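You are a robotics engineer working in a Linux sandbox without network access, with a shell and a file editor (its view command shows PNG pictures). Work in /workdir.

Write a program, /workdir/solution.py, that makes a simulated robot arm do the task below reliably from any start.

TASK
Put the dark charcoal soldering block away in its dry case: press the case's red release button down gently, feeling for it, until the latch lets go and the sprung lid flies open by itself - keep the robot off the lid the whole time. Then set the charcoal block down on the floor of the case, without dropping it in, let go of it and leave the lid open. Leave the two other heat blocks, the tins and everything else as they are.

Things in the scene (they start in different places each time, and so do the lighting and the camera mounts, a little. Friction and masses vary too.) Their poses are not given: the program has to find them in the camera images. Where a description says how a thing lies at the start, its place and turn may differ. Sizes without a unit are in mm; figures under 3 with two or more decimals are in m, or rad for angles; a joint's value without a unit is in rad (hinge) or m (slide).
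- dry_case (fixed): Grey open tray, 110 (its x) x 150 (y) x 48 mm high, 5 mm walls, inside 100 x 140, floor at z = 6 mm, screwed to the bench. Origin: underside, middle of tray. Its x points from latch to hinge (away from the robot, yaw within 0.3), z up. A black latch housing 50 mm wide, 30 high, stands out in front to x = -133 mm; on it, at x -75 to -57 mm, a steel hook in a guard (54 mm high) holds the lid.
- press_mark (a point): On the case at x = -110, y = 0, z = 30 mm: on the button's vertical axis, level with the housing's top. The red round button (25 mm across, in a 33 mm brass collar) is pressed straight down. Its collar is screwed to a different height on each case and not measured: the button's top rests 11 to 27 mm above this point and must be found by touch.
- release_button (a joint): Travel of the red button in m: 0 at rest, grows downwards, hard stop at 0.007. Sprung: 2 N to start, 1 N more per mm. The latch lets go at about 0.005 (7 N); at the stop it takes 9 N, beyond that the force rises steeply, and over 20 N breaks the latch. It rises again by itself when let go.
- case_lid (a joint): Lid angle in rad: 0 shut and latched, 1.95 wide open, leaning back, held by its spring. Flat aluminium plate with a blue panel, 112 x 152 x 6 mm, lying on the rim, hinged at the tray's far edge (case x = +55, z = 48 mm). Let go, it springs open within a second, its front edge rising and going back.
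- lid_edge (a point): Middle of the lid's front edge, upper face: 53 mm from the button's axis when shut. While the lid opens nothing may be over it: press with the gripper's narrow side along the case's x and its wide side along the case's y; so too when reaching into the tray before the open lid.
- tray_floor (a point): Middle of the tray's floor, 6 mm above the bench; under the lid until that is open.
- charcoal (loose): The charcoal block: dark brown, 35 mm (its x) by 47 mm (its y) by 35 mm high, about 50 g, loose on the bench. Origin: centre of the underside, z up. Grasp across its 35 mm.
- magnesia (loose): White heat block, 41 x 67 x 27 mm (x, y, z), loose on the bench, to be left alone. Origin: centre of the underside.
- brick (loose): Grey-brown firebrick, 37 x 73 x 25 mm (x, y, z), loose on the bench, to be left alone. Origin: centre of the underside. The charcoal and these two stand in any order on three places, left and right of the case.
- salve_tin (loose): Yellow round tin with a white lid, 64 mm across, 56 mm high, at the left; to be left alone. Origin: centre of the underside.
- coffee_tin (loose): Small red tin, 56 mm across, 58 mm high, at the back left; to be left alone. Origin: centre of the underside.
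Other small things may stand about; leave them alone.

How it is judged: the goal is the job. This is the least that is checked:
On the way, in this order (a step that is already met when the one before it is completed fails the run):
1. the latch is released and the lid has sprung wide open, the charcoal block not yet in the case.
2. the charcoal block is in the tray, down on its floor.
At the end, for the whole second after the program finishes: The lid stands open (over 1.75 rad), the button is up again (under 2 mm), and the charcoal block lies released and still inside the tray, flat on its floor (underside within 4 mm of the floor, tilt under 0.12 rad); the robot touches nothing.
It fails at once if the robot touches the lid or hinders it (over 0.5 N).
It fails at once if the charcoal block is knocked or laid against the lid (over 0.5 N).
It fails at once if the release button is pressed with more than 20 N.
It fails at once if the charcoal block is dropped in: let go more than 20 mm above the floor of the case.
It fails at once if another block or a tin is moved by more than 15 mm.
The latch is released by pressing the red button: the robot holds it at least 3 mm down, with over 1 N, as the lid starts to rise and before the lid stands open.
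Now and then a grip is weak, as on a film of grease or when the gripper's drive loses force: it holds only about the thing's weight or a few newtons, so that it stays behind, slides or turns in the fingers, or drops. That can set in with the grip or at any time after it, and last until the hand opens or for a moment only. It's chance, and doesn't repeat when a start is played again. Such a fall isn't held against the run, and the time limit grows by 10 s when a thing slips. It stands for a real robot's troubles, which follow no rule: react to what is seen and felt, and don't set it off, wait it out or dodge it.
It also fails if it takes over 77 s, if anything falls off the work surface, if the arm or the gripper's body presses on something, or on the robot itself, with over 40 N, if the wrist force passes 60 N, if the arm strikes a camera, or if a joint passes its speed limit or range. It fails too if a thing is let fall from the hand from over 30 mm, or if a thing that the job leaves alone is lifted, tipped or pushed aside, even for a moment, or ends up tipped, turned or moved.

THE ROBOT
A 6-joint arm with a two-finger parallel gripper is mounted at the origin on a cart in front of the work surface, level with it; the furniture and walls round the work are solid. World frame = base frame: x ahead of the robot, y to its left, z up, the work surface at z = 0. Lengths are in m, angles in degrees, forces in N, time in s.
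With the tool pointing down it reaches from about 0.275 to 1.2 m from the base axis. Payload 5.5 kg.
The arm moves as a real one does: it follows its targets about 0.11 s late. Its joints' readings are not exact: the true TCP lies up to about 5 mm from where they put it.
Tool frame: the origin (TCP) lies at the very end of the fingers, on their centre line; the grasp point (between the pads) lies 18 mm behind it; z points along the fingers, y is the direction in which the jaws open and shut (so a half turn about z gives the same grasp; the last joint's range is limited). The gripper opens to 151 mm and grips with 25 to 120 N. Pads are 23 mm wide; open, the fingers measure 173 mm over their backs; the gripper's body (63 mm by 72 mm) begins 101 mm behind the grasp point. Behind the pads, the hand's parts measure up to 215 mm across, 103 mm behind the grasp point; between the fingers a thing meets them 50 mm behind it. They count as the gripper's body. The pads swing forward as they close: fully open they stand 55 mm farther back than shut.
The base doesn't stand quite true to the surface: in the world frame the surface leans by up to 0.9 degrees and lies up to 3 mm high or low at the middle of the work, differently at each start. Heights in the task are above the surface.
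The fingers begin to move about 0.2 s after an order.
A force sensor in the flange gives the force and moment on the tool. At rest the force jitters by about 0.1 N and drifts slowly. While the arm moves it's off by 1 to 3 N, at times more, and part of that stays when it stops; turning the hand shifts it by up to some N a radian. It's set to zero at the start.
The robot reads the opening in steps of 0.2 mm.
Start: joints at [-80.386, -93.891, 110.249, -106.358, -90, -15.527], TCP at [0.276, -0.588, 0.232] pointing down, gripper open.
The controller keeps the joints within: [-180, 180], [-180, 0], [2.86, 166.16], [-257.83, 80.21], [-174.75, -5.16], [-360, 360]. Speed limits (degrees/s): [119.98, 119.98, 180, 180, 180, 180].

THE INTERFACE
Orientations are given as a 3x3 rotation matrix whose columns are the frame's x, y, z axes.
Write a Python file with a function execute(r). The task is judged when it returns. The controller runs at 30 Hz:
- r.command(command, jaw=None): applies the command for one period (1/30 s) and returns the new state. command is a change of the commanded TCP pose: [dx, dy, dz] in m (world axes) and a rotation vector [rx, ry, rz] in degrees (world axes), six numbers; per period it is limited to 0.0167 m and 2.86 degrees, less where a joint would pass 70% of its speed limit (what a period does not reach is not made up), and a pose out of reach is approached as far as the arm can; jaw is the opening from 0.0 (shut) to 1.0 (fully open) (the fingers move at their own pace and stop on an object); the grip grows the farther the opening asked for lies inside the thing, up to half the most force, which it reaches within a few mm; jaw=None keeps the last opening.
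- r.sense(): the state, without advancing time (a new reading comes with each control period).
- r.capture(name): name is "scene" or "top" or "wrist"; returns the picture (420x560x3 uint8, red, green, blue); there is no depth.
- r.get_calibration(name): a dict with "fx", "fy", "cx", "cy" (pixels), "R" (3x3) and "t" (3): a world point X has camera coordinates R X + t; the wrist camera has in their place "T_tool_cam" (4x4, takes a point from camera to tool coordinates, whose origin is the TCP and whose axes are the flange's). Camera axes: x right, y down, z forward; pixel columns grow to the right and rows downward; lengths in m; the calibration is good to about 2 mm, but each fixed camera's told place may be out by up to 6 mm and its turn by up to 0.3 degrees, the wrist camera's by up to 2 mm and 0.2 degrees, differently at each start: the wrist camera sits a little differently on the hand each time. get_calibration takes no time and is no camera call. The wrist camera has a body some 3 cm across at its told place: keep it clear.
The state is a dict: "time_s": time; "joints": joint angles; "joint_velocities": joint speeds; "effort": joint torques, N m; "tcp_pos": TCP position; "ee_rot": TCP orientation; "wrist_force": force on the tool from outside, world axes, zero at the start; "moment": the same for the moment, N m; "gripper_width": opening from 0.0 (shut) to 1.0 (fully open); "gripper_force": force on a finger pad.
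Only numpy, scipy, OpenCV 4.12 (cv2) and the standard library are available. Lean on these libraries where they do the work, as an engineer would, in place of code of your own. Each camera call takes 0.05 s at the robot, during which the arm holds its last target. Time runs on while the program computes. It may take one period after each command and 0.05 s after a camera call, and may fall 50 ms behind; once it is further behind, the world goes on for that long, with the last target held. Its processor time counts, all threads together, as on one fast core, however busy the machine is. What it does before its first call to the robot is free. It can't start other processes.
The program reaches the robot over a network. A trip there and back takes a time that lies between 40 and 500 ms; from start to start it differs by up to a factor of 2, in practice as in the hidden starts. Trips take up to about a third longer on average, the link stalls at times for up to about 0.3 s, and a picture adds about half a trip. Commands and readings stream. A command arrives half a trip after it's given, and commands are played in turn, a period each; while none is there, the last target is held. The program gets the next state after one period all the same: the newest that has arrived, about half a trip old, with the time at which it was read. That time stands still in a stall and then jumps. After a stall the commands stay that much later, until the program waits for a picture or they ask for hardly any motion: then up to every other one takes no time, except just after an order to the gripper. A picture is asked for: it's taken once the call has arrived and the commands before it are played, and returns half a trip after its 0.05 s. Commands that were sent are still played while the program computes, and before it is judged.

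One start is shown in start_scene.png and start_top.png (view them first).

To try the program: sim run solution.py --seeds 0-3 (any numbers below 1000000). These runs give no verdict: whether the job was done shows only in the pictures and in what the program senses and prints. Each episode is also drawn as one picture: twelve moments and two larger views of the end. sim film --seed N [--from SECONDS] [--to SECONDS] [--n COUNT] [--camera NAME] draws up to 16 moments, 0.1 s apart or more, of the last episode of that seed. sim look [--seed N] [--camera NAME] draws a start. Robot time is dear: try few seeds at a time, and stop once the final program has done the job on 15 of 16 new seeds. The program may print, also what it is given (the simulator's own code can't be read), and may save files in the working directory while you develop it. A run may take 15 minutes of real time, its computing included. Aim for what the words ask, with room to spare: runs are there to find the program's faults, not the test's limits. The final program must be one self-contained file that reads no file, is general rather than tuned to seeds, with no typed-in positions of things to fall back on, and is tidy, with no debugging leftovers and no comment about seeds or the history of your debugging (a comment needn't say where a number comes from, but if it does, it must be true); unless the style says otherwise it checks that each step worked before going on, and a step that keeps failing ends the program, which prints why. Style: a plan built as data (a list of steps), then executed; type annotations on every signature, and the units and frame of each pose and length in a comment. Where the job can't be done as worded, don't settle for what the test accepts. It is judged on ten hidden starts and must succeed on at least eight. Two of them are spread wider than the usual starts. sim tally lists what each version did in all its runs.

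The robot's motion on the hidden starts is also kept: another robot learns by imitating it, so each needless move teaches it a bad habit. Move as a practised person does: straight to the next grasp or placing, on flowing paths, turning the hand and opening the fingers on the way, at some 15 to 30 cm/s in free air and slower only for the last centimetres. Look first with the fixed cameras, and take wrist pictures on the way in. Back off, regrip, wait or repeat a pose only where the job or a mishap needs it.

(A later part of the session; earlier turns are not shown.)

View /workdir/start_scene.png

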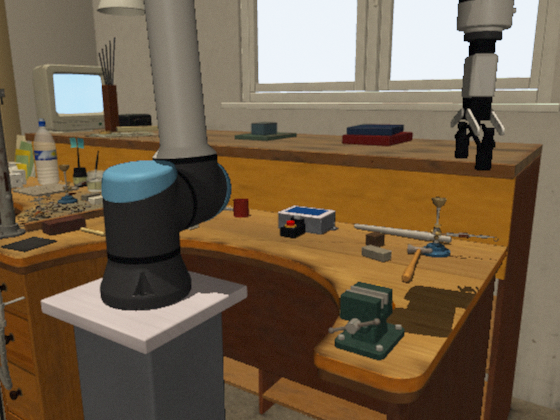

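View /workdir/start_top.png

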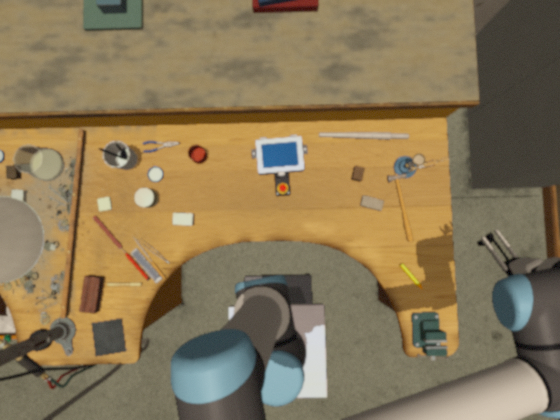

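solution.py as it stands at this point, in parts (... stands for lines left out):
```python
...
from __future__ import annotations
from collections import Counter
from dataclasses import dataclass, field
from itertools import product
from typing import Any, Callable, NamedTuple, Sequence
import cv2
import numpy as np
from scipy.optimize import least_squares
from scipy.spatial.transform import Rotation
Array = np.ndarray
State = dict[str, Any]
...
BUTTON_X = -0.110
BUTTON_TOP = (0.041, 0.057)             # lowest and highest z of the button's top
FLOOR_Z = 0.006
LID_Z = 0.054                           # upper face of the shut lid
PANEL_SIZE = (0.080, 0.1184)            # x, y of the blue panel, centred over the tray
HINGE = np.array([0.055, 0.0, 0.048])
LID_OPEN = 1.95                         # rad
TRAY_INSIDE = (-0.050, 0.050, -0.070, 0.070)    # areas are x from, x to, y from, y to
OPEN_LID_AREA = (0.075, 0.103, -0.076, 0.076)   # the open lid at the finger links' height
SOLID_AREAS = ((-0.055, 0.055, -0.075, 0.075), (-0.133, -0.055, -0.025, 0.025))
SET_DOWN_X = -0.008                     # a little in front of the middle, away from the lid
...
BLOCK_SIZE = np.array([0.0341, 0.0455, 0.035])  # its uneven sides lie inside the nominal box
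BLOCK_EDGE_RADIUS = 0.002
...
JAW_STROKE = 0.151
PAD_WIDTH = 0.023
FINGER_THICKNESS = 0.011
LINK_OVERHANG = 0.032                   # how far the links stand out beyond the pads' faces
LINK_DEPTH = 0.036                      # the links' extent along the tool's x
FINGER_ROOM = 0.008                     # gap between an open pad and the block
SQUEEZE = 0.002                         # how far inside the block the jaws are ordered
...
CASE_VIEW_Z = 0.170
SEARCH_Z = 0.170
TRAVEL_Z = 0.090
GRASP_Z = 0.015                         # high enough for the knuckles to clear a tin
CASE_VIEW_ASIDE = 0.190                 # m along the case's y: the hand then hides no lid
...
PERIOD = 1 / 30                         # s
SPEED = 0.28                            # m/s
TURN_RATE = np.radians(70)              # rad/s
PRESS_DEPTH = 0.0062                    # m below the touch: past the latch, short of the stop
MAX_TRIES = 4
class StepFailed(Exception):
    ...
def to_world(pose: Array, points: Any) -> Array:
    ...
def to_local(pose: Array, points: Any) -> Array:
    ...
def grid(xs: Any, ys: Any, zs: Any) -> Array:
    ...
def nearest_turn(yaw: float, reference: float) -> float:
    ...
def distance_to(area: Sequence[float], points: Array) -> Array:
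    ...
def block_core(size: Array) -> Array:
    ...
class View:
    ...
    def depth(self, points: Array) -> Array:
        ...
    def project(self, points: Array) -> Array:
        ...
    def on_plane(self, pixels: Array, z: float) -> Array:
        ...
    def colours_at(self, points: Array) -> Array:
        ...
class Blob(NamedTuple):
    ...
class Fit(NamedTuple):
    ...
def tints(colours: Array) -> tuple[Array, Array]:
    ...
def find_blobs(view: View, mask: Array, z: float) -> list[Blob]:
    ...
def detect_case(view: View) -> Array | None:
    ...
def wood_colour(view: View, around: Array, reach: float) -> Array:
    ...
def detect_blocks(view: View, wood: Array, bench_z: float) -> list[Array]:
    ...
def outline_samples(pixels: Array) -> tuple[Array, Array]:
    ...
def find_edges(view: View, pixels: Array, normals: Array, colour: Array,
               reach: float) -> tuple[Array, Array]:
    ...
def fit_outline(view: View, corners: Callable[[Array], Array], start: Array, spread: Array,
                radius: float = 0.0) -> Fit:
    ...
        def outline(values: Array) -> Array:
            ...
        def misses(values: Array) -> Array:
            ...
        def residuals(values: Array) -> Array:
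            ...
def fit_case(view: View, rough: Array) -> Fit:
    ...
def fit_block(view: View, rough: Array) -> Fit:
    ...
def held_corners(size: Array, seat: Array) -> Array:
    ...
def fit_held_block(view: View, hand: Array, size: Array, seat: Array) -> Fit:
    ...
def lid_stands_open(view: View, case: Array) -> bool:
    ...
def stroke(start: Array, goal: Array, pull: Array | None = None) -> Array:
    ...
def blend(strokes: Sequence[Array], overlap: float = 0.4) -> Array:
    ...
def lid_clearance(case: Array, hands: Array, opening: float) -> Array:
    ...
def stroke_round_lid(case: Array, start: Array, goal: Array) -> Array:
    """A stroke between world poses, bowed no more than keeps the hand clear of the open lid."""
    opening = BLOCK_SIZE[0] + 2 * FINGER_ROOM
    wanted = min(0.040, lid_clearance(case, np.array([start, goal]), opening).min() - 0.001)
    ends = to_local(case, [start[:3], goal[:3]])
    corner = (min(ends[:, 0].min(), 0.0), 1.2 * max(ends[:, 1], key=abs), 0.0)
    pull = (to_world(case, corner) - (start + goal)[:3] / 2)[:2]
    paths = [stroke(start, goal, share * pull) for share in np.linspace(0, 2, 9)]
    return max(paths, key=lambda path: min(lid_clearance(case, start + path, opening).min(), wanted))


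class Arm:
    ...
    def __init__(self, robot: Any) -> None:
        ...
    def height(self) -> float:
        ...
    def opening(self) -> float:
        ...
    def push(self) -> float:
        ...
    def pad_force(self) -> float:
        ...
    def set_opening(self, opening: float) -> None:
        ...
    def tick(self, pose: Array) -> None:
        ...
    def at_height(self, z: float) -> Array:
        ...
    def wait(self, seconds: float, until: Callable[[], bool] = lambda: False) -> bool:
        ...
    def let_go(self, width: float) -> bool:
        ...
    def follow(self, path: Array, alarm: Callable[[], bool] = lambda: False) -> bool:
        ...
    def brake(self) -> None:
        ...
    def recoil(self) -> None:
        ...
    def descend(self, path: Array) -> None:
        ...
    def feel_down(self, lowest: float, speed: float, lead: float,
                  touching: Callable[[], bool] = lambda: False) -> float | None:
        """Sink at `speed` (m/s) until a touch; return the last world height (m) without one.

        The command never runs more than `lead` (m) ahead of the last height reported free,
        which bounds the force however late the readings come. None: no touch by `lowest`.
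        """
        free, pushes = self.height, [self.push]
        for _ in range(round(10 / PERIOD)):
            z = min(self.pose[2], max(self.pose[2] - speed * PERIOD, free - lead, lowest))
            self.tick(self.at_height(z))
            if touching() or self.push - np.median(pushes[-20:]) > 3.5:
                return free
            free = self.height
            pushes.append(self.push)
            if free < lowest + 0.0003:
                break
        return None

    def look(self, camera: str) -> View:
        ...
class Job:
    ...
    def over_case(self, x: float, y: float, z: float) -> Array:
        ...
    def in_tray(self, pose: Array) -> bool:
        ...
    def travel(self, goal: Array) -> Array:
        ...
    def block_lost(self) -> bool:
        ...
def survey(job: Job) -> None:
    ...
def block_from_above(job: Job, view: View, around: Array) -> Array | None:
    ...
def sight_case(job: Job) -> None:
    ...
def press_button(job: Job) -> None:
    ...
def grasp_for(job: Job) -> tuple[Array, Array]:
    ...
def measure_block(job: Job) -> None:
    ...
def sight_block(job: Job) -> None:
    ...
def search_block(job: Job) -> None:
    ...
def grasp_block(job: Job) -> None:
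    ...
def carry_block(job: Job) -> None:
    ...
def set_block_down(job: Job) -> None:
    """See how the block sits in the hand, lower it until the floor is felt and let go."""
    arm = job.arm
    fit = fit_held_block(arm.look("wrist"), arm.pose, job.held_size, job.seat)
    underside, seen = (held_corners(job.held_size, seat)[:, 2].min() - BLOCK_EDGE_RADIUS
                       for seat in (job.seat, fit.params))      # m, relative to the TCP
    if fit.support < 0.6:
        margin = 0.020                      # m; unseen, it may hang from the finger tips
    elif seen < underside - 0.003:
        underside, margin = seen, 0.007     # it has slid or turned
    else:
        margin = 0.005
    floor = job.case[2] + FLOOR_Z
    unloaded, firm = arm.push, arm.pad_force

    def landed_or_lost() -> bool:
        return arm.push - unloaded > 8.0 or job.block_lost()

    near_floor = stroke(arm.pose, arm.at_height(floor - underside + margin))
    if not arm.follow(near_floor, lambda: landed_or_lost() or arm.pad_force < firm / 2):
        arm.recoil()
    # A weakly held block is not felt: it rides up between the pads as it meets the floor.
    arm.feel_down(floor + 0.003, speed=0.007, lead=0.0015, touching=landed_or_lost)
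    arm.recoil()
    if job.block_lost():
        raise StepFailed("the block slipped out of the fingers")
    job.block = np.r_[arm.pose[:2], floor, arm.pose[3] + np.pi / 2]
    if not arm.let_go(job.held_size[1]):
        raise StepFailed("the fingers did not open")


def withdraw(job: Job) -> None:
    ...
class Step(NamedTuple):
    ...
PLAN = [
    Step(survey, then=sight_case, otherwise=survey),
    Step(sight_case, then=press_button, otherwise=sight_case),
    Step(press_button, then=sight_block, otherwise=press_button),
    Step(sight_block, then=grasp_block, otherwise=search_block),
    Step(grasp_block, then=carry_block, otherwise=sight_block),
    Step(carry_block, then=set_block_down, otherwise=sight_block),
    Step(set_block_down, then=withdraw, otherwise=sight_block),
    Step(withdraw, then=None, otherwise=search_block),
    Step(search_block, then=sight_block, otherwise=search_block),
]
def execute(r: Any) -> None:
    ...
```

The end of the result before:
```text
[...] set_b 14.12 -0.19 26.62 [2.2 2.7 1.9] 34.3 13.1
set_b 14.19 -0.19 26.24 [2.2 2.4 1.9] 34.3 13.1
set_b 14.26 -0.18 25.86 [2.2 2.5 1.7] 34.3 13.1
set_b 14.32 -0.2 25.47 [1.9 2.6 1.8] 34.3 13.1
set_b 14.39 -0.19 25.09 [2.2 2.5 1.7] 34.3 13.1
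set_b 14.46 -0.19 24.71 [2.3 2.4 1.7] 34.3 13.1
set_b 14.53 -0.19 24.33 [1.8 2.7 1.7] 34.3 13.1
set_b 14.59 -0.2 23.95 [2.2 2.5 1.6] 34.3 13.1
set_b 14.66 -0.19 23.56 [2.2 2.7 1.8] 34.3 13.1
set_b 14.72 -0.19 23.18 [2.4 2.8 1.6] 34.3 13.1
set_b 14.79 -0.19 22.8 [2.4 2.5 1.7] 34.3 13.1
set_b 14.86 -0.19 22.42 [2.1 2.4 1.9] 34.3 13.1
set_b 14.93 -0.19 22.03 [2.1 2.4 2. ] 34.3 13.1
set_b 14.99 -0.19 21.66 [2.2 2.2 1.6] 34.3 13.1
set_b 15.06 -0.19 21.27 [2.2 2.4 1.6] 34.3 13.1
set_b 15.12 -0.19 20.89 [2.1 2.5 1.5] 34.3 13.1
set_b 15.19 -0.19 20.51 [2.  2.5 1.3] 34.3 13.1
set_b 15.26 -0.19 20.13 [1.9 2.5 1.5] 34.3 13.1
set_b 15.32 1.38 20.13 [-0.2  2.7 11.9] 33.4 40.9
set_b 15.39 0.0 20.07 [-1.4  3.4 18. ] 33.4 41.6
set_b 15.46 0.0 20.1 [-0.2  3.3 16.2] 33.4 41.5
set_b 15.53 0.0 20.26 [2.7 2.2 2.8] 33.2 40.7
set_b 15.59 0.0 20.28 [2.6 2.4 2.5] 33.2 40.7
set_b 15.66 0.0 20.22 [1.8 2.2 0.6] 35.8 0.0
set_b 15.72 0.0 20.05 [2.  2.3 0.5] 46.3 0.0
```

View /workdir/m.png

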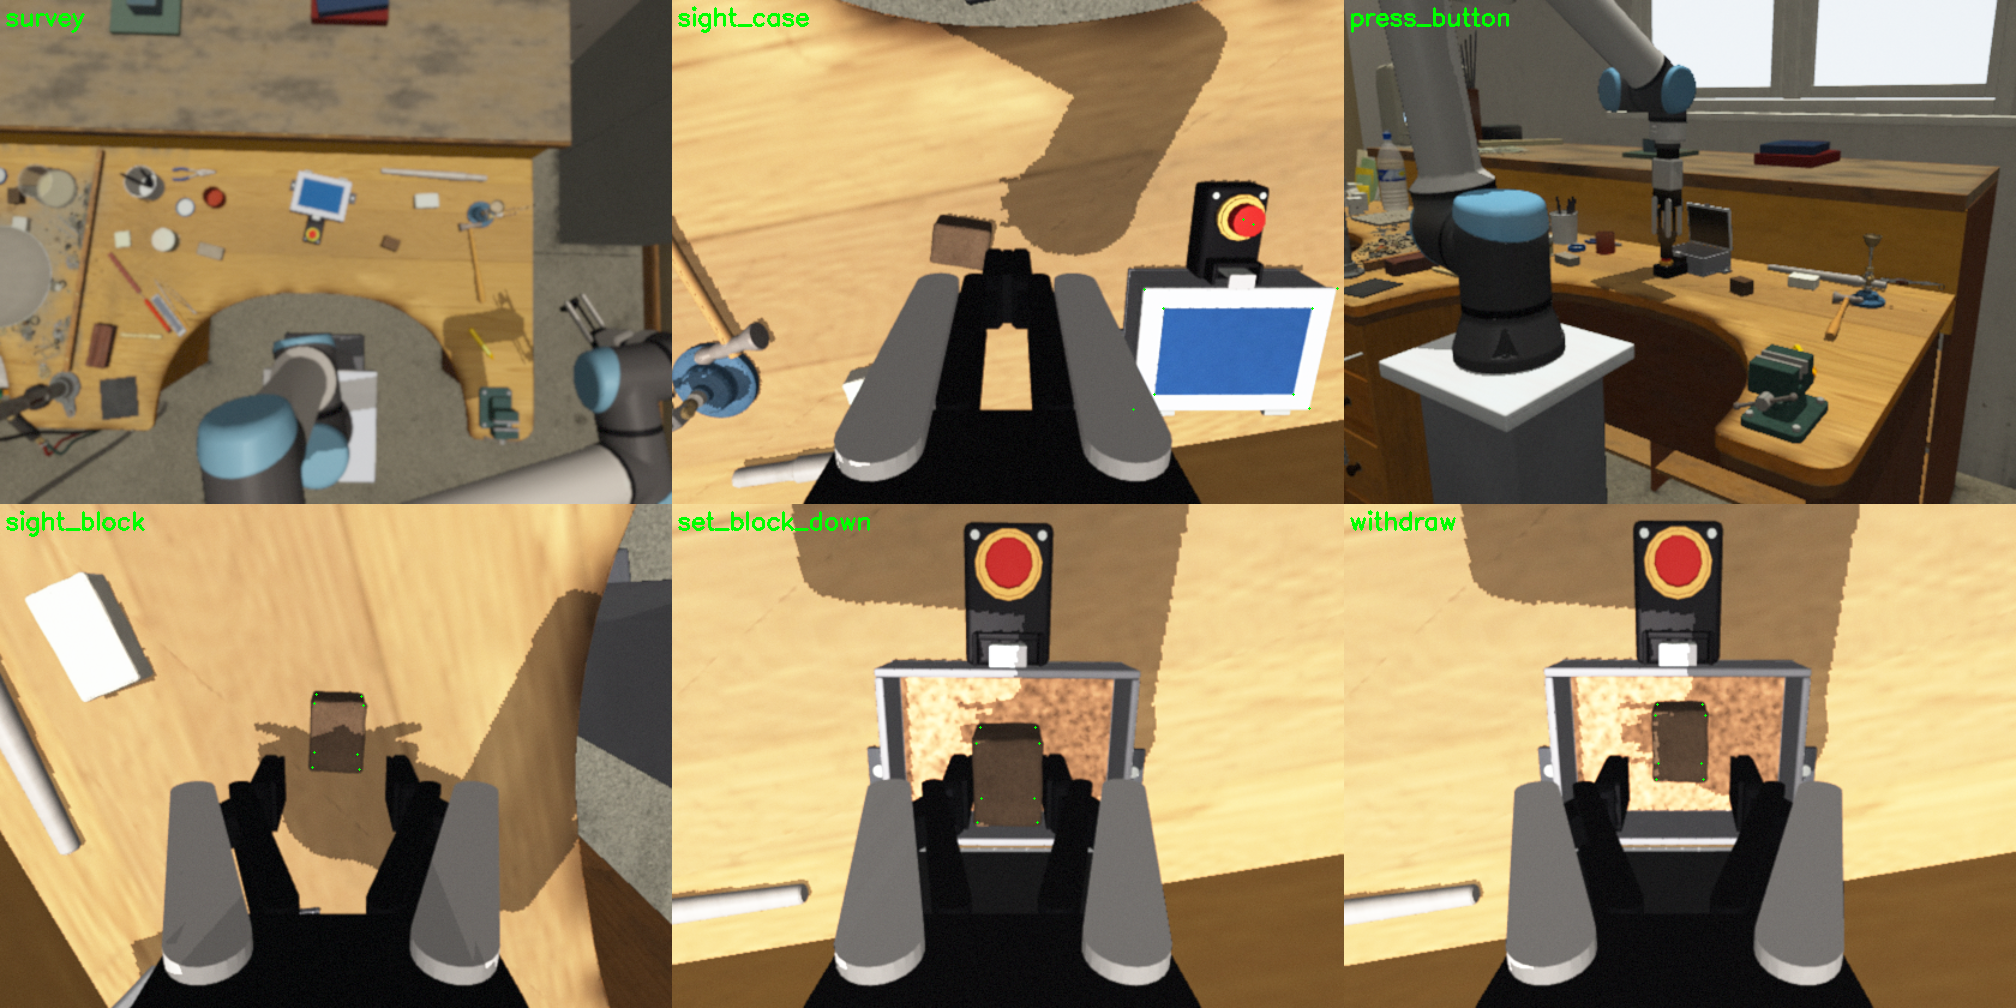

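```bash
cd /workdir; python3 - <<'E'
s=open('solution.py').read()
def rep(a,b):
    global s
    assert s.count(a)==1,a
    s=s.replace(a,b)
rep('''arm.pad_force < firm / 2):
        arm.recoil()
''','''arm.pad_force < firm / 2):
        arm.recoil()                        # it may have slid since: feel from where it could hang
        clear = arm.at_height(min(arm.pose[2], floor + job.held_size[2]))
        arm.follow(stroke(arm.pose, clear), landed_or_lost)
''')
rep("round(10 / PERIOD)","round(20 / PERIOD)")
rep('''    return max(paths, key=lambda path: min(lid_clearance(case, start + path, opening).min(), wanted))
''','''    rooms = [min(lid_clearance(case, start + path, opening).min(), wanted) for path in paths]
    return paths[np.argmax(rooms)]
''')
open('solution.py','w').write(s)
E
awk 'length>100' solution.py; python3 -m pyflakes solution.py 2>&1 | head; sed -n '1,70p;335,800p' solution.py
```

```text
"""Open the dry case by its release button and set the charcoal block down inside.

Lengths are in m, angles in rad, forces in N and times in s. A pose is the array
[x, y, z, yaw] in the world frame. The hand always points down; its pose is the TCP's
position and the heading of the tool's x axis, the side on which the wrist camera sits.
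That side is kept towards the robot, away from the lid and from the back of the bench.
"""
from __future__ import annotations

from collections import Counter
from dataclasses import dataclass, field
from itertools import product
from typing import Any, Callable, NamedTuple, Sequence

import cv2
import numpy as np
from scipy.optimize import least_squares
from scipy.spatial.transform import Rotation

Array = np.ndarray
State = dict[str, Any]

# The case (m, case frame: origin under the middle of the tray, x from latch to hinge).
BUTTON_X = -0.110
BUTTON_TOP = (0.041, 0.057)             # lowest and highest z of the button's top
FLOOR_Z = 0.006
LID_Z = 0.054                           # upper face of the shut lid
PANEL_SIZE = (0.080, 0.1184)            # x, y of the blue panel, centred over the tray
HINGE = np.array([0.055, 0.0, 0.048])
LID_OPEN = 1.95                         # rad
TRAY_INSIDE = (-0.050, 0.050, -0.070, 0.070)    # areas are x from, x to, y from, y to
OPEN_LID_AREA = (0.075, 0.103, -0.076, 0.076)   # the open lid at the finger links' height
SOLID_AREAS = ((-0.055, 0.055, -0.075, 0.075), (-0.133, -0.055, -0.025, 0.025))
SET_DOWN_X = -0.008                     # a little in front of the middle, away from the lid

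# The block (m, its own frame: origin in the middle of the underside).
BLOCK_SIZE = np.array([0.0341, 0.0455, 0.035])  # its uneven sides lie inside the nominal box
BLOCK_EDGE_RADIUS = 0.002

# The hand (m, tool frame).
JAW_STROKE = 0.151
PAD_WIDTH = 0.023
FINGER_THICKNESS = 0.011
LINK_OVERHANG = 0.032                   # how far the links stand out beyond the pads' faces
LINK_DEPTH = 0.036                      # the links' extent along the tool's x
FINGER_ROOM = 0.008                     # gap between an open pad and the block
SQUEEZE = 0.002                         # how far inside the block the jaws are ordered

# Heights of the TCP above the bench (m).
CASE_VIEW_Z = 0.170
SEARCH_Z = 0.170
TRAVEL_Z = 0.090
GRASP_Z = 0.015                         # high enough for the knuckles to clear a tin
CASE_VIEW_ASIDE = 0.190                 # m along the case's y: the hand then hides no lid

# Motion.
PERIOD = 1 / 30                         # s
SPEED = 0.28                            # m/s
TURN_RATE = np.radians(70)              # rad/s
PRESS_DEPTH = 0.0062                    # m below the touch: past the latch, short of the stop
MAX_TRIES = 4


class StepFailed(Exception):
    """A step's check did not pass."""


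# ---------------------------------------------------------------- geometry

def to_world(pose: Array, points: Any) -> Array:
            break
    return max(fits, key=lambda fit: fit.support)


def lid_stands_open(view: View, case: Array) -> bool:
    """Whether the lid's grey and black underside hides the wood behind the case."""
    lid = grid(np.linspace(-0.095, -0.055, 5), np.linspace(-0.055, 0.055, 9), [0.0])
    swung = Rotation.from_euler("y", LID_OPEN).apply(lid) + HINGE
    _, yellow = tints(view.colours_at(to_world(case, swung)))
    return bool(np.mean(yellow < 0.45) > 0.85)


# ---------------------------------------------------------------- motion

def stroke(start: Array, goal: Array, pull: Array | None = None) -> Array:
    """Smooth displacement from one world pose to another, one row per period.

    `pull` (x, y in m, world frame) bows the path: it shifts the control point of a
    quadratic Bezier curve away from the middle of the straight line.
    """
    change = goal - start
    bow = np.zeros(4) if pull is None else np.r_[pull, 0.0, 0.0]
    length = np.hypot(np.linalg.norm(change[:3]), np.linalg.norm(bow))
    cruise = max(length / SPEED, abs(change[3]) / TURN_RATE, PERIOD)
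    ramp = min(0.3 + 1.2 * cruise, 0.6)
    speeds = np.convolve(np.ones(int(np.ceil(cruise / PERIOD))),
                         np.hanning(round(ramp / PERIOD) + 2)[1:-1])
    done = (np.cumsum(speeds) / speeds.sum())[:, None]
    return done * change + 2 * done * (1 - done) * bow


def blend(strokes: Sequence[Array], overlap: float = 0.4) -> Array:
    """Join strokes so that each sets off `overlap` seconds before the one before it ends."""
    path = strokes[0]
    for part in strokes[1:]:
        shared = min(round(overlap / PERIOD), len(path), len(part))
        path = np.pad(path, ((0, len(part) - shared), (0, 0)), mode="edge")
        path[-len(part):] += part
    return path


def lid_clearance(case: Array, hands: Array, opening: float) -> Array:
    """Level distance (m) from the open lid of the finger links, for rows of world poses."""
    across = np.linspace(-1, 1, 9)[:, None, None] * (opening / 2 + LINK_OVERHANG)
    jaw_axes = np.c_[-np.sin(hands[:, 3]), np.cos(hands[:, 3]), np.zeros(len(hands))]
    links = to_local(case, (hands[:, :3] + across * jaw_axes).reshape(-1, 3))
    return distance_to(OPEN_LID_AREA, links).reshape(9, -1).min(axis=0) - LINK_DEPTH / 2


def stroke_round_lid(case: Array, start: Array, goal: Array) -> Array:
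    """A stroke between world poses, bowed no more than keeps the hand clear of the open lid."""
    opening = BLOCK_SIZE[0] + 2 * FINGER_ROOM
    wanted = min(0.040, lid_clearance(case, np.array([start, goal]), opening).min() - 0.001)
    ends = to_local(case, [start[:3], goal[:3]])
    corner = (min(ends[:, 0].min(), 0.0), 1.2 * max(ends[:, 1], key=abs), 0.0)
    pull = (to_world(case, corner) - (start + goal)[:3] / 2)[:2]
    paths = [stroke(start, goal, share * pull) for share in np.linspace(0, 2, 9)]
    rooms = [min(lid_clearance(case, start + path, opening).min(), wanted) for path in paths]
    return paths[np.argmax(rooms)]


class Arm:
    """The robot, with the hand's commanded world pose and the newest state."""

    def __init__(self, robot: Any) -> None:
        self.robot = robot
        self.state: State = robot.sense()
        heading = self.state["ee_rot"][:, 0]
        self.pose = np.r_[self.state["tcp_pos"], np.arctan2(heading[1], heading[0])]
        self.step = np.zeros(4)         # the last period's change of pose
        self.jaw: float | None = None

    @property
    def height(self) -> float:
        """Measured world height of the TCP (m)."""
        return self.state["tcp_pos"][2]

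    @property
    def opening(self) -> float:
        """Measured opening of the jaws (m)."""
        return self.state["gripper_width"] * JAW_STROKE

    @property
    def push(self) -> float:
        """Upward force on the tool (N), with the sensor's offset."""
        return self.state["wrist_force"][2]

    @property
    def pad_force(self) -> float:
        """Force on a finger pad (N)."""
        return self.state["gripper_force"]

    def set_opening(self, opening: float) -> None:
        """Order an opening (m) with the commands that follow."""
        self.jaw = opening / JAW_STROKE

    def tick(self, pose: Array) -> None:
        """Command a world pose for one period."""
        self.step, self.pose = pose - self.pose, pose
        command = [*self.step[:3], 0.0, 0.0, np.degrees(self.step[3])]
        self.state = self.robot.command(command, self.jaw)

    def at_height(self, z: float) -> Array:
        """The commanded pose at world height `z` (m)."""
        return np.r_[self.pose[:2], z, self.pose[3]]

    def wait(self, seconds: float, until: Callable[[], bool] = lambda: False) -> bool:
        """Hold still for at most `seconds`; tell whether `until` came true."""
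        for _ in range(round(seconds / PERIOD)):
            if until():
                return True
            self.tick(self.pose)
        return until()

    def let_go(self, width: float) -> bool:
        """Open the fingers off a thing of this width (m); tell whether they are clear of it."""
        self.set_opening(width + 2 * FINGER_ROOM)
        return self.wait(1.5, lambda: self.opening > width + FINGER_ROOM)

    def follow(self, path: Array, alarm: Callable[[], bool] = lambda: False) -> bool:
        """Play displacements from the present pose; break off and return False on `alarm`."""
        for pose in self.pose + path:
            self.tick(pose)
            if alarm():
                return False
        return True

    def brake(self) -> None:
        """Come to rest smoothly after a motion was broken off."""
        step = self.step
        for share in np.linspace(0.85, 0.15, 6):
            self.tick(self.pose + share * step)

    def recoil(self) -> None:
        """Take back the part of a descent that the arm has not yet carried out."""
        goal = max(self.pose[2], self.height)
        while self.pose[2] < goal:
            self.tick(self.at_height(min(goal, self.pose[2] + 0.012)))

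    def descend(self, path: Array) -> None:
        """Play displacements that lead down; fail if the hand meets anything."""
        unloaded = self.push
        if not self.follow(path, lambda: self.push - unloaded > 10.0):
            self.recoil()
            raise StepFailed("the hand met something on its way down")

    def feel_down(self, lowest: float, speed: float, lead: float,
                  touching: Callable[[], bool] = lambda: False) -> float | None:
        """Sink at `speed` (m/s) until a touch; return the last world height (m) without one.

        The command never runs more than `lead` (m) ahead of the last height reported free,
        which bounds the force however late the readings come. None: no touch by `lowest`.
        """
        free, pushes = self.height, [self.push]
        for _ in range(round(20 / PERIOD)):
            z = min(self.pose[2], max(self.pose[2] - speed * PERIOD, free - lead, lowest))
            self.tick(self.at_height(z))
            if touching() or self.push - np.median(pushes[-20:]) > 3.5:
                return free
            free = self.height
            pushes.append(self.push)
            if free < lowest + 0.0003:
                break
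        return None

    def look(self, camera: str) -> View:
        """Take a picture."""
        image = self.robot.capture(camera).astype(np.float32)
        self.state = self.robot.sense()
        cal = self.robot.get_calibration(camera)
        intrinsics = np.array([[cal["fx"], 0, cal["cx"]], [0, cal["fy"], cal["cy"]], [0, 0, 1]])
        if camera != "wrist":
            return View(image, intrinsics, np.asarray(cal["R"]), np.asarray(cal["t"]))
        self.wait(0.6, lambda: np.linalg.norm(self.state["tcp_pos"] - self.pose[:3]) < 0.001)
        tool = np.eye(4)
        tool[:3, :3], tool[:3, 3] = self.state["ee_rot"], self.state["tcp_pos"]
        to_camera = np.linalg.inv(tool @ cal["T_tool_cam"])
        return View(image, intrinsics, to_camera[:3, :3], to_camera[:3, 3])


# ---------------------------------------------------------------- the steps

@dataclass
class Job:
    """What is known so far."""
    arm: Arm
    case: Array | None = None           # world pose
    block: Array | None = None          # world pose at which it lies, or is thought to
    held_size: Array | None = None      # m, the gripped block along the hand's x, y, z
    seat: Array | None = None           # the gripped block in the hand, see held_corners
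    stowed: bool = False                # the block was last seen flat on the tray's floor
    failures: Counter[Callable] = field(default_factory=Counter)    # by step

    def over_case(self, x: float, y: float, z: float) -> Array:
        """World pose of the hand at a point (m, case frame), narrow side along the case's x."""
        return np.r_[to_world(self.case, (x, y, z)), self.case[3] - np.pi]

    def in_tray(self, pose: Array) -> bool:
        """Whether a world pose lies within the tray's walls."""
        return bool(distance_to(TRAY_INSIDE, to_local(self.case, pose[:3])) == 0)

    def travel(self, goal: Array) -> Array:
        """Displacements that rise to travel height and lead round the lid to a world pose."""
        start = self.arm.pose
        raised = self.arm.at_height(max(start[2], self.case[2] + TRAVEL_Z))
        across = stroke_round_lid(self.case, raised, goal)
        return blend([stroke(start, raised), across]) if raised[2] > start[2] + 1e-4 else across

    def block_lost(self) -> bool:
        """Whether the jaws have closed past the block; if so, note where it will have fallen."""
        if self.arm.opening > self.held_size[1] - 0.7 * SQUEEZE or self.arm.pad_force > 5.0:
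            return False
        self.block = np.r_[self.arm.state["tcp_pos"][:2], self.case[2],
                           self.arm.pose[3] + np.pi / 2]
        return True


def survey(job: Job) -> None:
    """Find the case and the block roughly with the top camera."""
    view = job.arm.look("top")
    job.case = detect_case(view)
    if job.case is None:
        raise StepFailed("no shut case in the top picture")
    job.block = block_from_above(job, view, job.case[:3])
    if job.block is None:
        raise StepFailed("no charcoal block in the top picture")


def block_from_above(job: Job, view: View, around: Array) -> Array | None:
    """Rough world pose of the block in a view of the bench round a world position (m)."""
    wood = wood_colour(view, around, 0.35)
    angles = np.linspace(0, 2 * np.pi, 24, endpoint=False)
    ring = 0.05 * np.c_[np.cos(angles), np.sin(angles), np.zeros(24)]   # m, round a block
    for pose in detect_blocks(view, wood, job.case[2]):
        _, yellow = tints(view.colours_at(pose[:3] + ring))
        on_bench = np.count_nonzero(yellow > 0.85 * tints(wood)[1]) > len(ring) / 3
        local = to_local(job.case, pose[:3])
        off_case = min(distance_to(area, local) for area in SOLID_AREAS) > 0.01
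        if job.in_tray(pose) or (on_bench and off_case and np.linalg.norm(local) < 0.65):
            return pose
    return None


def sight_case(job: Job) -> None:
    """On the way to the button, shut the fingers and measure the case with the wrist camera."""
    arm = job.arm
    side = np.sign(to_local(job.case, arm.pose[:3])[1])
    if job.failures[sight_case]:
        side = -side                        # in other light from the other side
    arm.set_opening(0.0)
    arm.follow(stroke(arm.pose, job.over_case(BUTTON_X, side * CASE_VIEW_ASIDE, CASE_VIEW_Z)))
    view = arm.look("wrist")
    rough = detect_case(view)
    fit = fit_case(view, job.case if rough is None else rough)
    if fit.support < 0.6 or np.linalg.norm(fit.params[:3] - job.case[:3]) > 0.04:
        raise StepFailed("the wrist camera does not see the lid where it should be")
    job.block[:3] += fit.params[:3] - job.case[:3]  # the top camera errs alike for both
    job.case = fit.params


def press_button(job: Job) -> None:
    """Feel for the button, press it past the latch and hold it until the lid has sprung open."""
    arm = job.arm
    high = job.over_case(BUTTON_X, 0.0, TRAVEL_Z)
    low = job.over_case(BUTTON_X, 0.0, BUTTON_TOP[1] + 0.011)
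    arm.descend(blend([stroke(arm.pose, high), stroke(high, low)]))
    top = arm.feel_down(job.case[2] + BUTTON_TOP[0] - 0.006, speed=0.015, lead=0.0035,
                        touching=lambda: arm.pad_force > 0.3)
    if top is None:
        raise StepFailed("the button was not felt")
    unloaded = arm.push - 2 * arm.pad_force       # the two shut fingers share the load
    if not arm.follow(stroke(arm.pose, arm.at_height(top - PRESS_DEPTH)),
                      lambda: arm.push - unloaded > 14.0):
        arm.tick(arm.at_height(top))
        raise StepFailed("the button does not give")
    for glance in range(16):
        arm.wait(0.2)
        if lid_stands_open(arm.look("scene"), job.case):
            return
        if glance >= 3 and arm.push - unloaded < 9.5:
            arm.tick(arm.at_height(arm.pose[2] - 0.0003))
    raise StepFailed("the lid did not spring open")


def grasp_for(job: Job) -> tuple[Array, Array]:
    """The hand's world pose over the block and the block's size (m) along the hand's axes.

    The grasp is across the block's narrow side unless the case leaves more room the other way.
    """
    square = job.case[3] - np.pi
    heading = np.clip(job.arm.pose[3], square - 0.35, square + 0.35)    # rad; saves a half turn
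    options = []
    for turn, size in ((np.pi / 2, BLOCK_SIZE[[1, 0, 2]]), (0.0, BLOCK_SIZE)):
        yaw = nearest_turn(job.block[3] + turn, heading)
        hand = np.r_[job.block[:2], job.case[2] + TRAVEL_Z, yaw]
        face = size[1] / 2 + FINGER_ROOM
        back = face + FINGER_THICKNESS
        fingers = grid((-PAD_WIDTH / 2, 0, PAD_WIDTH / 2), (-back, -face, face, back), [0.0])
        fingers = to_local(job.case, to_world(hand, fingers))
        room = min(lid_clearance(job.case, hand[None], 2 * face)[0],
                   *(distance_to(area, fingers).min() for area in SOLID_AREAS))
        options.append((min(room, 0.002), hand, size))
    _, hand, size = max(options, key=lambda option: option[0])
    return hand, size


def measure_block(job: Job) -> None:
    """Measure the block, which lies near where it is thought to, with the wrist camera."""
    view = job.arm.look("wrist")
    ground = job.case[2] + (FLOOR_Z if job.in_tray(job.block) else 0.0)
    guess = np.r_[job.block[:2], ground, job.block[3]]
    wood = wood_colour(view, guess[:3], 0.2)
    seen = detect_blocks(view, wood, ground)[:3]
    near = [pose for pose in seen if np.linalg.norm(pose[:2] - guess[:2]) < 0.04]
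    far = [pose for pose in seen if np.linalg.norm(pose[:2] - guess[:2]) >= 0.04]
    for rough in [*near, guess, *far]:
        fit = fit_block(view, rough)
        if fit.support < 0.7 or abs(fit.params[2] - ground) > 0.018:
            continue
        top = to_world(fit.params, grid(*[(-0.01, 0, 0.01)] * 2, [BLOCK_SIZE[2]]))
        if tints(view.colours_at(top).mean(axis=0))[0] > 0.6 * tints(wood)[0]:  # not the brick
            job.block = fit.params
            job.stowed = job.in_tray(job.block)
            return
    raise StepFailed("the wrist camera does not see the block lying flat")


def sight_block(job: Job) -> None:
    """Go over the block, turning and opening the hand on the way, and measure it."""
    arm = job.arm
    for _ in range(2):
        if job.in_tray(job.block):
            aside = to_local(job.case, job.block[:3])[1]
            hand, size = job.over_case(SET_DOWN_X, aside, TRAVEL_Z), BLOCK_SIZE
        else:
            hand, size = grasp_for(job)
        path = job.travel(hand)
        lift_off = round(0.25 / PERIOD)     # the fingers stay shut until they are off the button
        arm.follow(path[:lift_off])
        arm.set_opening(size[1] + 2 * FINGER_ROOM)
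        arm.follow(path[lift_off:] - path[lift_off - 1])
        measure_block(job)
        if job.stowed or np.linalg.norm(job.block[:2] - hand[:2]) < 0.04:
            return
    raise StepFailed("the block is not under the hand")


def search_block(job: Job) -> None:
    """After a mishap, look for the block from higher up, and failing that from aside."""
    arm = job.arm
    arm.set_opening(BLOCK_SIZE[1] + 2 * FINGER_ROOM)
    arm.follow(job.travel(arm.at_height(job.case[2] + SEARCH_Z)))
    found = block_from_above(job, arm.look("wrist"), job.block[:3])
    if found is None:
        side = -1.0 if to_local(job.case, job.block[:3])[1] > -0.05 else 1.0
        arm.follow(job.travel(job.over_case(BUTTON_X, side * CASE_VIEW_ASIDE, SEARCH_Z)))
        found = block_from_above(job, arm.look("top"), job.case[:3])
    if found is None:
        raise StepFailed("the block is nowhere to be seen")
    job.block = found


def grasp_block(job: Job) -> None:
    """Line up with the block on the way down and close the fingers on it."""
    arm = job.arm
    hand, size = grasp_for(job)
    grip = np.r_[hand[:2], job.block[2] + GRASP_Z, hand[3]]
    arm.set_opening(size[1] + 2 * FINGER_ROOM)
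    arm.descend(blend([stroke(arm.pose, hand), stroke(hand, grip)], overlap=0.3))
    for left in np.linspace(0.9, 0.0, 10) ** 2:     # slowing down as the pads meet the block
        arm.set_opening(size[1] - SQUEEZE + left * (2 * FINGER_ROOM + SQUEEZE))
        arm.tick(arm.pose)
    if not arm.wait(0.6, lambda: arm.pad_force > 15.0 and arm.opening < size[1] + 0.002):
        reason = f"no firm grip: {arm.pad_force:.1f} N at {1000 * arm.opening:.1f} mm"
        arm.let_go(size[1])
        raise StepFailed(reason)
    job.held_size = size
    job.seat = np.array([0.0, 0.0, size[2] / 2 - GRASP_Z, 0.0])


def carry_block(job: Job) -> None:
    """Lift the block and bring it over the tray."""
    if not job.arm.follow(job.travel(job.over_case(SET_DOWN_X, 0.0, TRAVEL_Z)), job.block_lost):
        job.arm.brake()
        raise StepFailed("the block slipped out of the fingers")


def set_block_down(job: Job) -> None:
    """See how the block sits in the hand, lower it until the floor is felt and let go."""
    arm = job.arm
    fit = fit_held_block(arm.look("wrist"), arm.pose, job.held_size, job.seat)
    underside, seen = (held_corners(job.held_size, seat)[:, 2].min() - BLOCK_EDGE_RADIUS
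                       for seat in (job.seat, fit.params))      # m, relative to the TCP
    if fit.support < 0.6:
        margin = 0.020                      # m; unseen, it may hang from the finger tips
    elif seen < underside - 0.003:
        underside, margin = seen, 0.007     # it has slid or turned
    else:
        margin = 0.005
    floor = job.case[2] + FLOOR_Z
    unloaded, firm = arm.push, arm.pad_force

    def landed_or_lost() -> bool:
        return arm.push - unloaded > 8.0 or job.block_lost()

    near_floor = stroke(arm.pose, arm.at_height(floor - underside + margin))
    if not arm.follow(near_floor, lambda: landed_or_lost() or arm.pad_force < firm / 2):
        arm.recoil()                        # it may have slid since: feel from where it could hang
        clear = arm.at_height(min(arm.pose[2], floor + job.held_size[2]))
        arm.follow(stroke(arm.pose, clear), landed_or_lost)
    # A weakly held block is not felt: it rides up between the pads as it meets the floor.
    arm.feel_down(floor + 0.003, speed=0.007, lead=0.0015, touching=landed_or_lost)
    arm.recoil()
    if job.block_lost():
        raise StepFailed("the block slipped out of the fingers")
    job.block = np.r_[arm.pose[:2], floor, arm.pose[3] + np.pi / 2]
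    if not arm.let_go(job.held_size[1]):
        raise StepFailed("the fingers did not open")


def withdraw(job: Job) -> None:
    """Rise out of the tray and check that the block lies flat on its floor."""
    job.arm.follow(stroke(job.arm.pose, job.arm.at_height(job.case[2] + TRAVEL_Z)))
    measure_block(job)
    if not job.stowed:
        raise StepFailed("the block is not in the tray")


# ---------------------------------------------------------------- the plan

class Step(NamedTuple):
    """A step of the plan and the steps that follow its success and its failure."""
    action: Callable[[Job], None]
    then: Callable[[Job], None] | None
    otherwise: Callable[[Job], None]


PLAN = [
    Step(survey, then=sight_case, otherwise=survey),
    Step(sight_case, then=press_button, otherwise=sight_case),
    Step(press_button, then=sight_block, otherwise=press_button),
    Step(sight_block, then=grasp_block, otherwise=search_block),
    Step(grasp_block, then=carry_block, otherwise=sight_block),
    Step(carry_block, then=set_block_down, otherwise=sight_block),
    Step(set_block_down, then=withdraw, otherwise=sight_block),
    Step(withdraw, then=None, otherwise=search_block),
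    Step(search_block, then=sight_block, otherwise=search_block),
]


def execute(r: Any) -> None:
    """Run the plan until the block is seen lying in the tray or a step keeps failing."""
    job = Job(Arm(r))
    steps = {step.action: step for step in PLAN}
    step: Step | None = PLAN[0]
    while step is not None and not job.stowed:
        name = step.action.__name__
        try:
            step.action(job)
        except StepFailed as reason:
            job.failures[step.action] += 1
            print(f"{name} failed: {reason}")
            if job.failures[step.action] >= MAX_TRIES:
                print(f"Giving up: {name} failed {MAX_TRIES} times.")
                return
            step = steps[step.otherwise]
```

```bash
cd /workdir; python3 - <<'E'
s=open('solution.py').read()
def rep(a,b):
    global s
    assert s.count(a)==1,a
    s=s.replace(a,b)
rep('''def grasp_for(job: Job) -> tuple[Array, Array]:
    """The hand's world pose over the block and the block's size (m) along the hand's axes.

    The grasp is across the block's narrow side unless the case leaves more room the other way.
    """''','''class Grasp(NamedTuple):
    """A way to take the block."""
    hand: Array         # world pose of the hand, at travel height over the block
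    size: Array         # m, the block along the hand's x, y, z
    room: float         # m between the open hand and the case


def grasp_for(job: Job) -> Grasp:
    """The grasp across the block's narrow side, unless the case is in the way of that one."""''')
rep('''        options.append((min(room, 0.002), hand, size))
    _, hand, size = max(options, key=lambda option: option[0])
    return hand, size
''','''        options.append(Grasp(hand, size, room))
    return max(options, key=lambda option: min(option.room, 0.002))
''')
rep("            hand, size = grasp_for(job)","            hand, size, _ = grasp_for(job)")
rep("    hand, size = grasp_for(job)\n    grip","    hand, size, room = grasp_for(job)\n    if room <= 0:\n        raise StepFailed(\"the block lies too close to the case for the fingers\")\n    grip")
rep('''    _, yellow = tints(view.colours_at(to_world(case, swung)))
    return bool(np.mean(yellow < 0.45) > 0.85)''','''    colours = view.colours_at(to_world(case, swung)) + 8    # keeps noise from tinting the black
    return bool(np.mean(tints(colours)[1] < 0.4) > 0.85)''')
open('solution.py','w').write(s)
import pickle,numpy as np,glob,solution as S
for fn in sorted(glob.glob('d/r*')):
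    log,pics,ev=pickle.load(open(fn,'rb'));case=ev[0][3][0];o=[]
    for p in pics:
        if p[0]!='scene':continue
        v=S.View(p[2].astype(np.float32),*p[3:6])
        lid = S.grid(np.linspace(-0.095, -0.055, 5), np.linspace(-0.055, 0.055, 9), [0.0]);sw=S.Rotation.from_euler("y",1.95).apply(lid)+S.HINGE
        o.append((round(float(np.quantile(S.tints(v.colours_at(S.to_world(case,sw))+8)[1],.87)),2),round(float(np.median(S.tints(v.colours_at(S.to_world(case,sw+(0,-.17,0)))+8)[1])),2)))
    print(o)
E
sim run solution.py --seeds 1000-1003
```

```text
[(0.75, 1.02), (0.06, 1.03)]
[(0.32, 0.89)]
[(0.14, 1.09)]
[(0.99, 1.01), (0.05, 1.01)]
[(0.09, 1.03)]
[(0.24, 0.92)]
[(0.1, 1.09)]
[(0.28, 0.87)]
[(0.49, 0.88), (0.16, 0.88)]
[(1.01, 1.03), (0.23, 1.03)]
[(0.1, 1.09)]
[(1.03, 1.05), (0.07, 1.06)]
[(0.06, 0.98)]
seed 1000: ran (16.88 s, 0.05 s of it while the program computed)
  peaks (forces smoothed over 0.04 s; joint_speed as a share of its limit): {'wrist_N': 10.38, 'joint_speed': 0.52}
  printed:
    Done: the charcoal block lies in the open case.
seed 1001: ran (16.42 s)
  peaks (forces smoothed over 0.04 s; joint_speed as a share of its limit): {'wrist_N': 14.17, 'joint_speed': 0.51}
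  printed:
    Done: the charcoal block lies in the open case.
seed 1002: ran (16.78 s)
  peaks (forces smoothed over 0.04 s; joint_speed as a share of its limit): {'wrist_N': 10.26, 'joint_speed': 0.52}
  printed:
    Done: the charcoal block lies in the open case.
seed 1003: ran (16.95 s, 0.08 s of it while the program computed)
  peaks (forces smoothed over 0.04 s; joint_speed as a share of its limit): {'wrist_N': 10.11, 'joint_speed': 0.49}
  printed:
    Done: the charcoal block lies in the open case.
seed 1000 drawn, picture: /workdir/pics/film_20_1000.png
seed 1001 drawn, picture: /workdir/pics/film_20_1001.png
seed 1002 drawn, picture: /workdir/pics/film_20_1002.png
seed 1003 drawn, picture: /workdir/pics/film_20_1003.png
4 run
```

```bash
cd /workdir; for r in 1004-1007 1008-1011 1012-1015; do sim run solution.py --seeds $r | grep -v "drawn\|printed"; done; sim tally | tail -2; python3 - <<'E'
import cv2,glob,numpy as np
ims=[]
for s in range(1000,1016):
    a=cv2.imread(sorted(glob.glob(f'pics/film_*_{s}.png'))[-1])
    ims.append(cv2.putText(np.hstack([cv2.resize(a[675:1080,130:470],(252,300)),cv2.resize(a[490:610,990:1130],(250,300))]),str(s),(5,290),0,.8,(0,255,0),2))
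cv2.imwrite('m.png',np.vstack([np.hstack(ims[i:i+4]) for i in range(0,16,4)]))
E
```

View /workdir/m.png

```text
seed 1004: ran (17.6 s)
  peaks (forces smoothed over 0.04 s; joint_speed as a share of its limit): {'wrist_N': 12.02, 'joint_speed': 0.5}
    Done: the charcoal block lies in the open case.
seed 1005: ran (17.51 s, 0.05 s of it while the program computed)
  peaks (forces smoothed over 0.04 s; joint_speed as a share of its limit): {'wrist_N': 10.78, 'joint_speed': 0.52}
    Done: the charcoal block lies in the open case.
seed 1006: ran (17.37 s)
  peaks (forces smoothed over 0.04 s; joint_speed as a share of its limit): {'wrist_N': 16.15, 'joint_speed': 0.53}
    Done: the charcoal block lies in the open case.
seed 1007: ran (17.67 s)
  peaks (forces smoothed over 0.04 s; joint_speed as a share of its limit): {'wrist_N': 11.33, 'joint_speed': 0.54}
    Done: the charcoal block lies in the open case.
4 run
seed 1008: ran (18.17 s, 0.05 s of it while the program computed)
  peaks (forces smoothed over 0.04 s; joint_speed as a share of its limit): {'wrist_N': 10.08, 'joint_speed': 0.45}
    Done: the charcoal block lies in the open case.
seed 1009: ran (17.73 s)
  peaks (forces smoothed over 0.04 s; joint_speed as a share of its limit): {'wrist_N': 11.32, 'joint_speed': 0.54}
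    Done: the charcoal block lies in the open case.
seed 1010: ran (15.59 s, 0.1 s of it while the program computed)
  peaks (forces smoothed over 0.04 s; joint_speed as a share of its limit): {'wrist_N': 12.31, 'joint_speed': 0.5}
    Done: the charcoal block lies in the open case.
seed 1011: ran (15.93 s)
  peaks (forces smoothed over 0.04 s; joint_speed as a share of its limit): {'wrist_N': 11.33, 'joint_speed': 0.55}
    Done: the charcoal block lies in the open case.
4 run
seed 1012: ran (15.64 s, 0.05 s of it while the program computed)
  peaks (forces smoothed over 0.04 s; joint_speed as a share of its limit): {'wrist_N': 11.2, 'joint_speed': 0.47}
    Done: the charcoal block lies in the open case.
seed 1013: ran (15.62 s)
  peaks (forces smoothed over 0.04 s; joint_speed as a share of its limit): {'wrist_N': 11.14, 'joint_speed': 0.53}
    Done: the charcoal block lies in the open case.
seed 1014: ran (15.9 s)
  peaks (forces smoothed over 0.04 s; joint_speed as a share of its limit): {'wrist_N': 10.29, 'joint_speed': 0.53}
    Done: the charcoal block lies in the open case.
seed 1015: ran (16.9 s)
  peaks (forces smoothed over 0.04 s; joint_speed as a share of its limit): {'wrist_N': 13.77, 'joint_speed': 0.56}
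    Done: the charcoal block lies in the open case.
4 run
version 11, dev.py: 1 runs, on seeds 12; peak wrist force 19 N, highest fall 0 mm, largest shift of a thing to be left alone 0 mm
version 12, solution.py as it stands: 16 runs, on seeds 1000-1015; peak wrist force 16 N, highest fall 0 mm, largest shift of a thing to be left alone 0 mm
```

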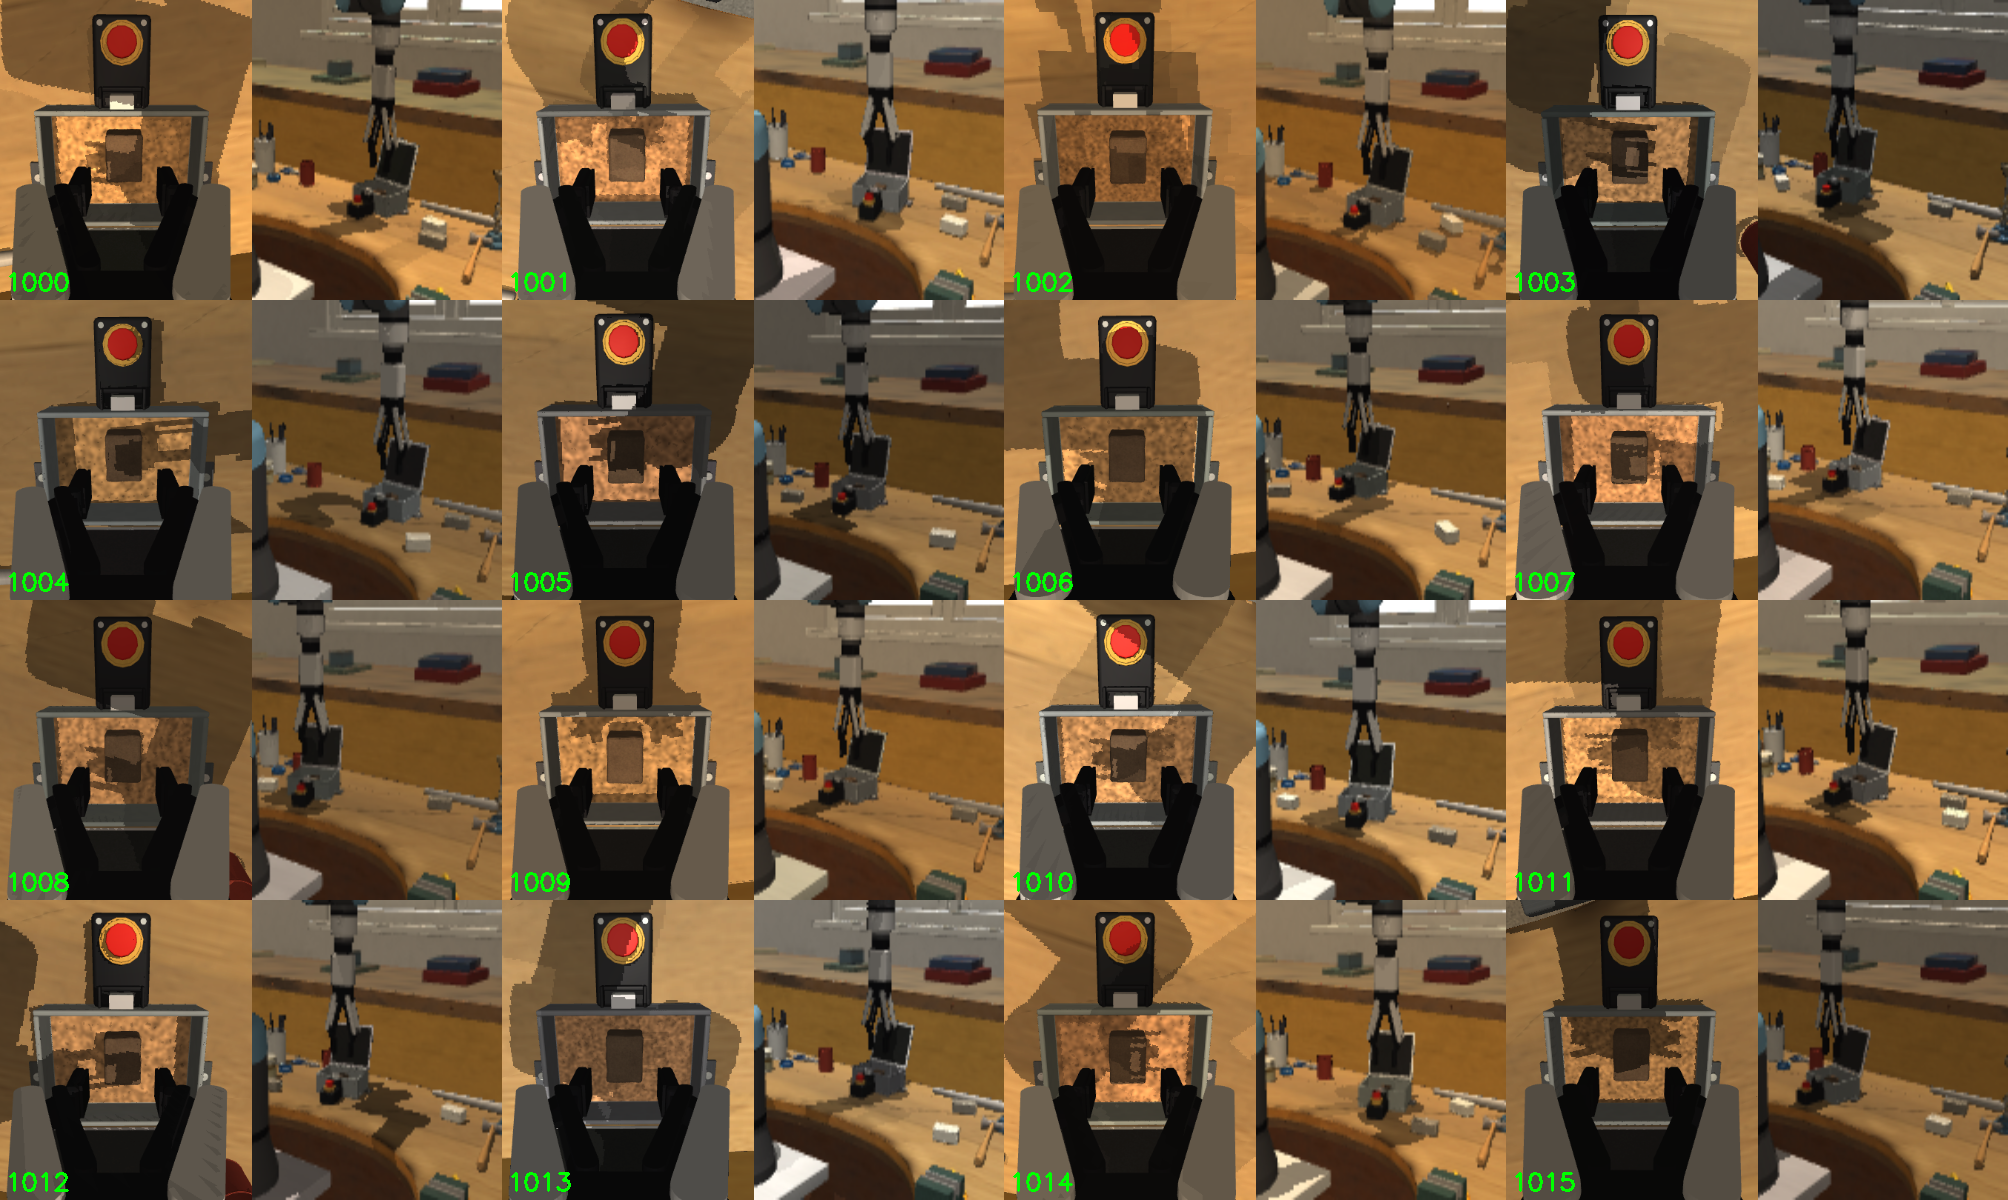

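```bash
cd /workdir; sim tally; grep -n -i "seed\|open(" solution.py | grep -v lid_stands
```

```text
version 1, probe.py: 2 runs, on seeds 0-1; peak wrist force 0 N, highest fall 0 mm, largest shift of a thing to be left alone 0 mm
version 2, explore.py: 1 runs, on seeds 0; peak wrist force 33 N, highest fall 0 mm, largest shift of a thing to be left alone 0 mm
version 3, dev.py: 1 runs, on seeds 0; peak wrist force 10 N, highest fall 0 mm, largest shift of a thing to be left alone 2 mm
version 4, dev.py: 3 runs, on seeds 0-2; peak wrist force 13 N, highest fall 0 mm, largest shift of a thing to be left alone 0 mm
version 5, dev.py: 3 runs, on seeds 20,30,71; peak wrist force 11 N, highest fall 20 mm, largest shift of a thing to be left alone 0 mm
version 6, dev.py: 1 runs, on seeds 71; peak wrist force 14 N, highest fall 0 mm, largest shift of a thing to be left alone 0 mm
version 7, dev.py: 1 runs, on seeds 4; peak wrist force 10 N, highest fall 59 mm, largest shift of a thing to be left alone 0 mm
version 8, dev.py: 1 runs, on seeds 5; peak wrist force 10 N, highest fall 12 mm, largest shift of a thing to be left alone 0 mm
version 9, dev.py: 1 runs, on seeds 188; peak wrist force 15 N, highest fall 0 mm, largest shift of a thing to be left alone 0 mm
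version 10, dev.py: 1 runs, on seeds 11; peak wrist force 12 N, highest fall 0 mm, largest shift of a thing to be left alone 0 mm
version 11, dev.py: 1 runs, on seeds 12; peak wrist force 19 N, highest fall 0 mm, largest shift of a thing to be left alone 0 mm
version 12, solution.py as it stands: 16 runs, on seeds 1000-1015; peak wrist force 16 N, highest fall 0 mm, largest shift of a thing to be left alone 0 mm
```

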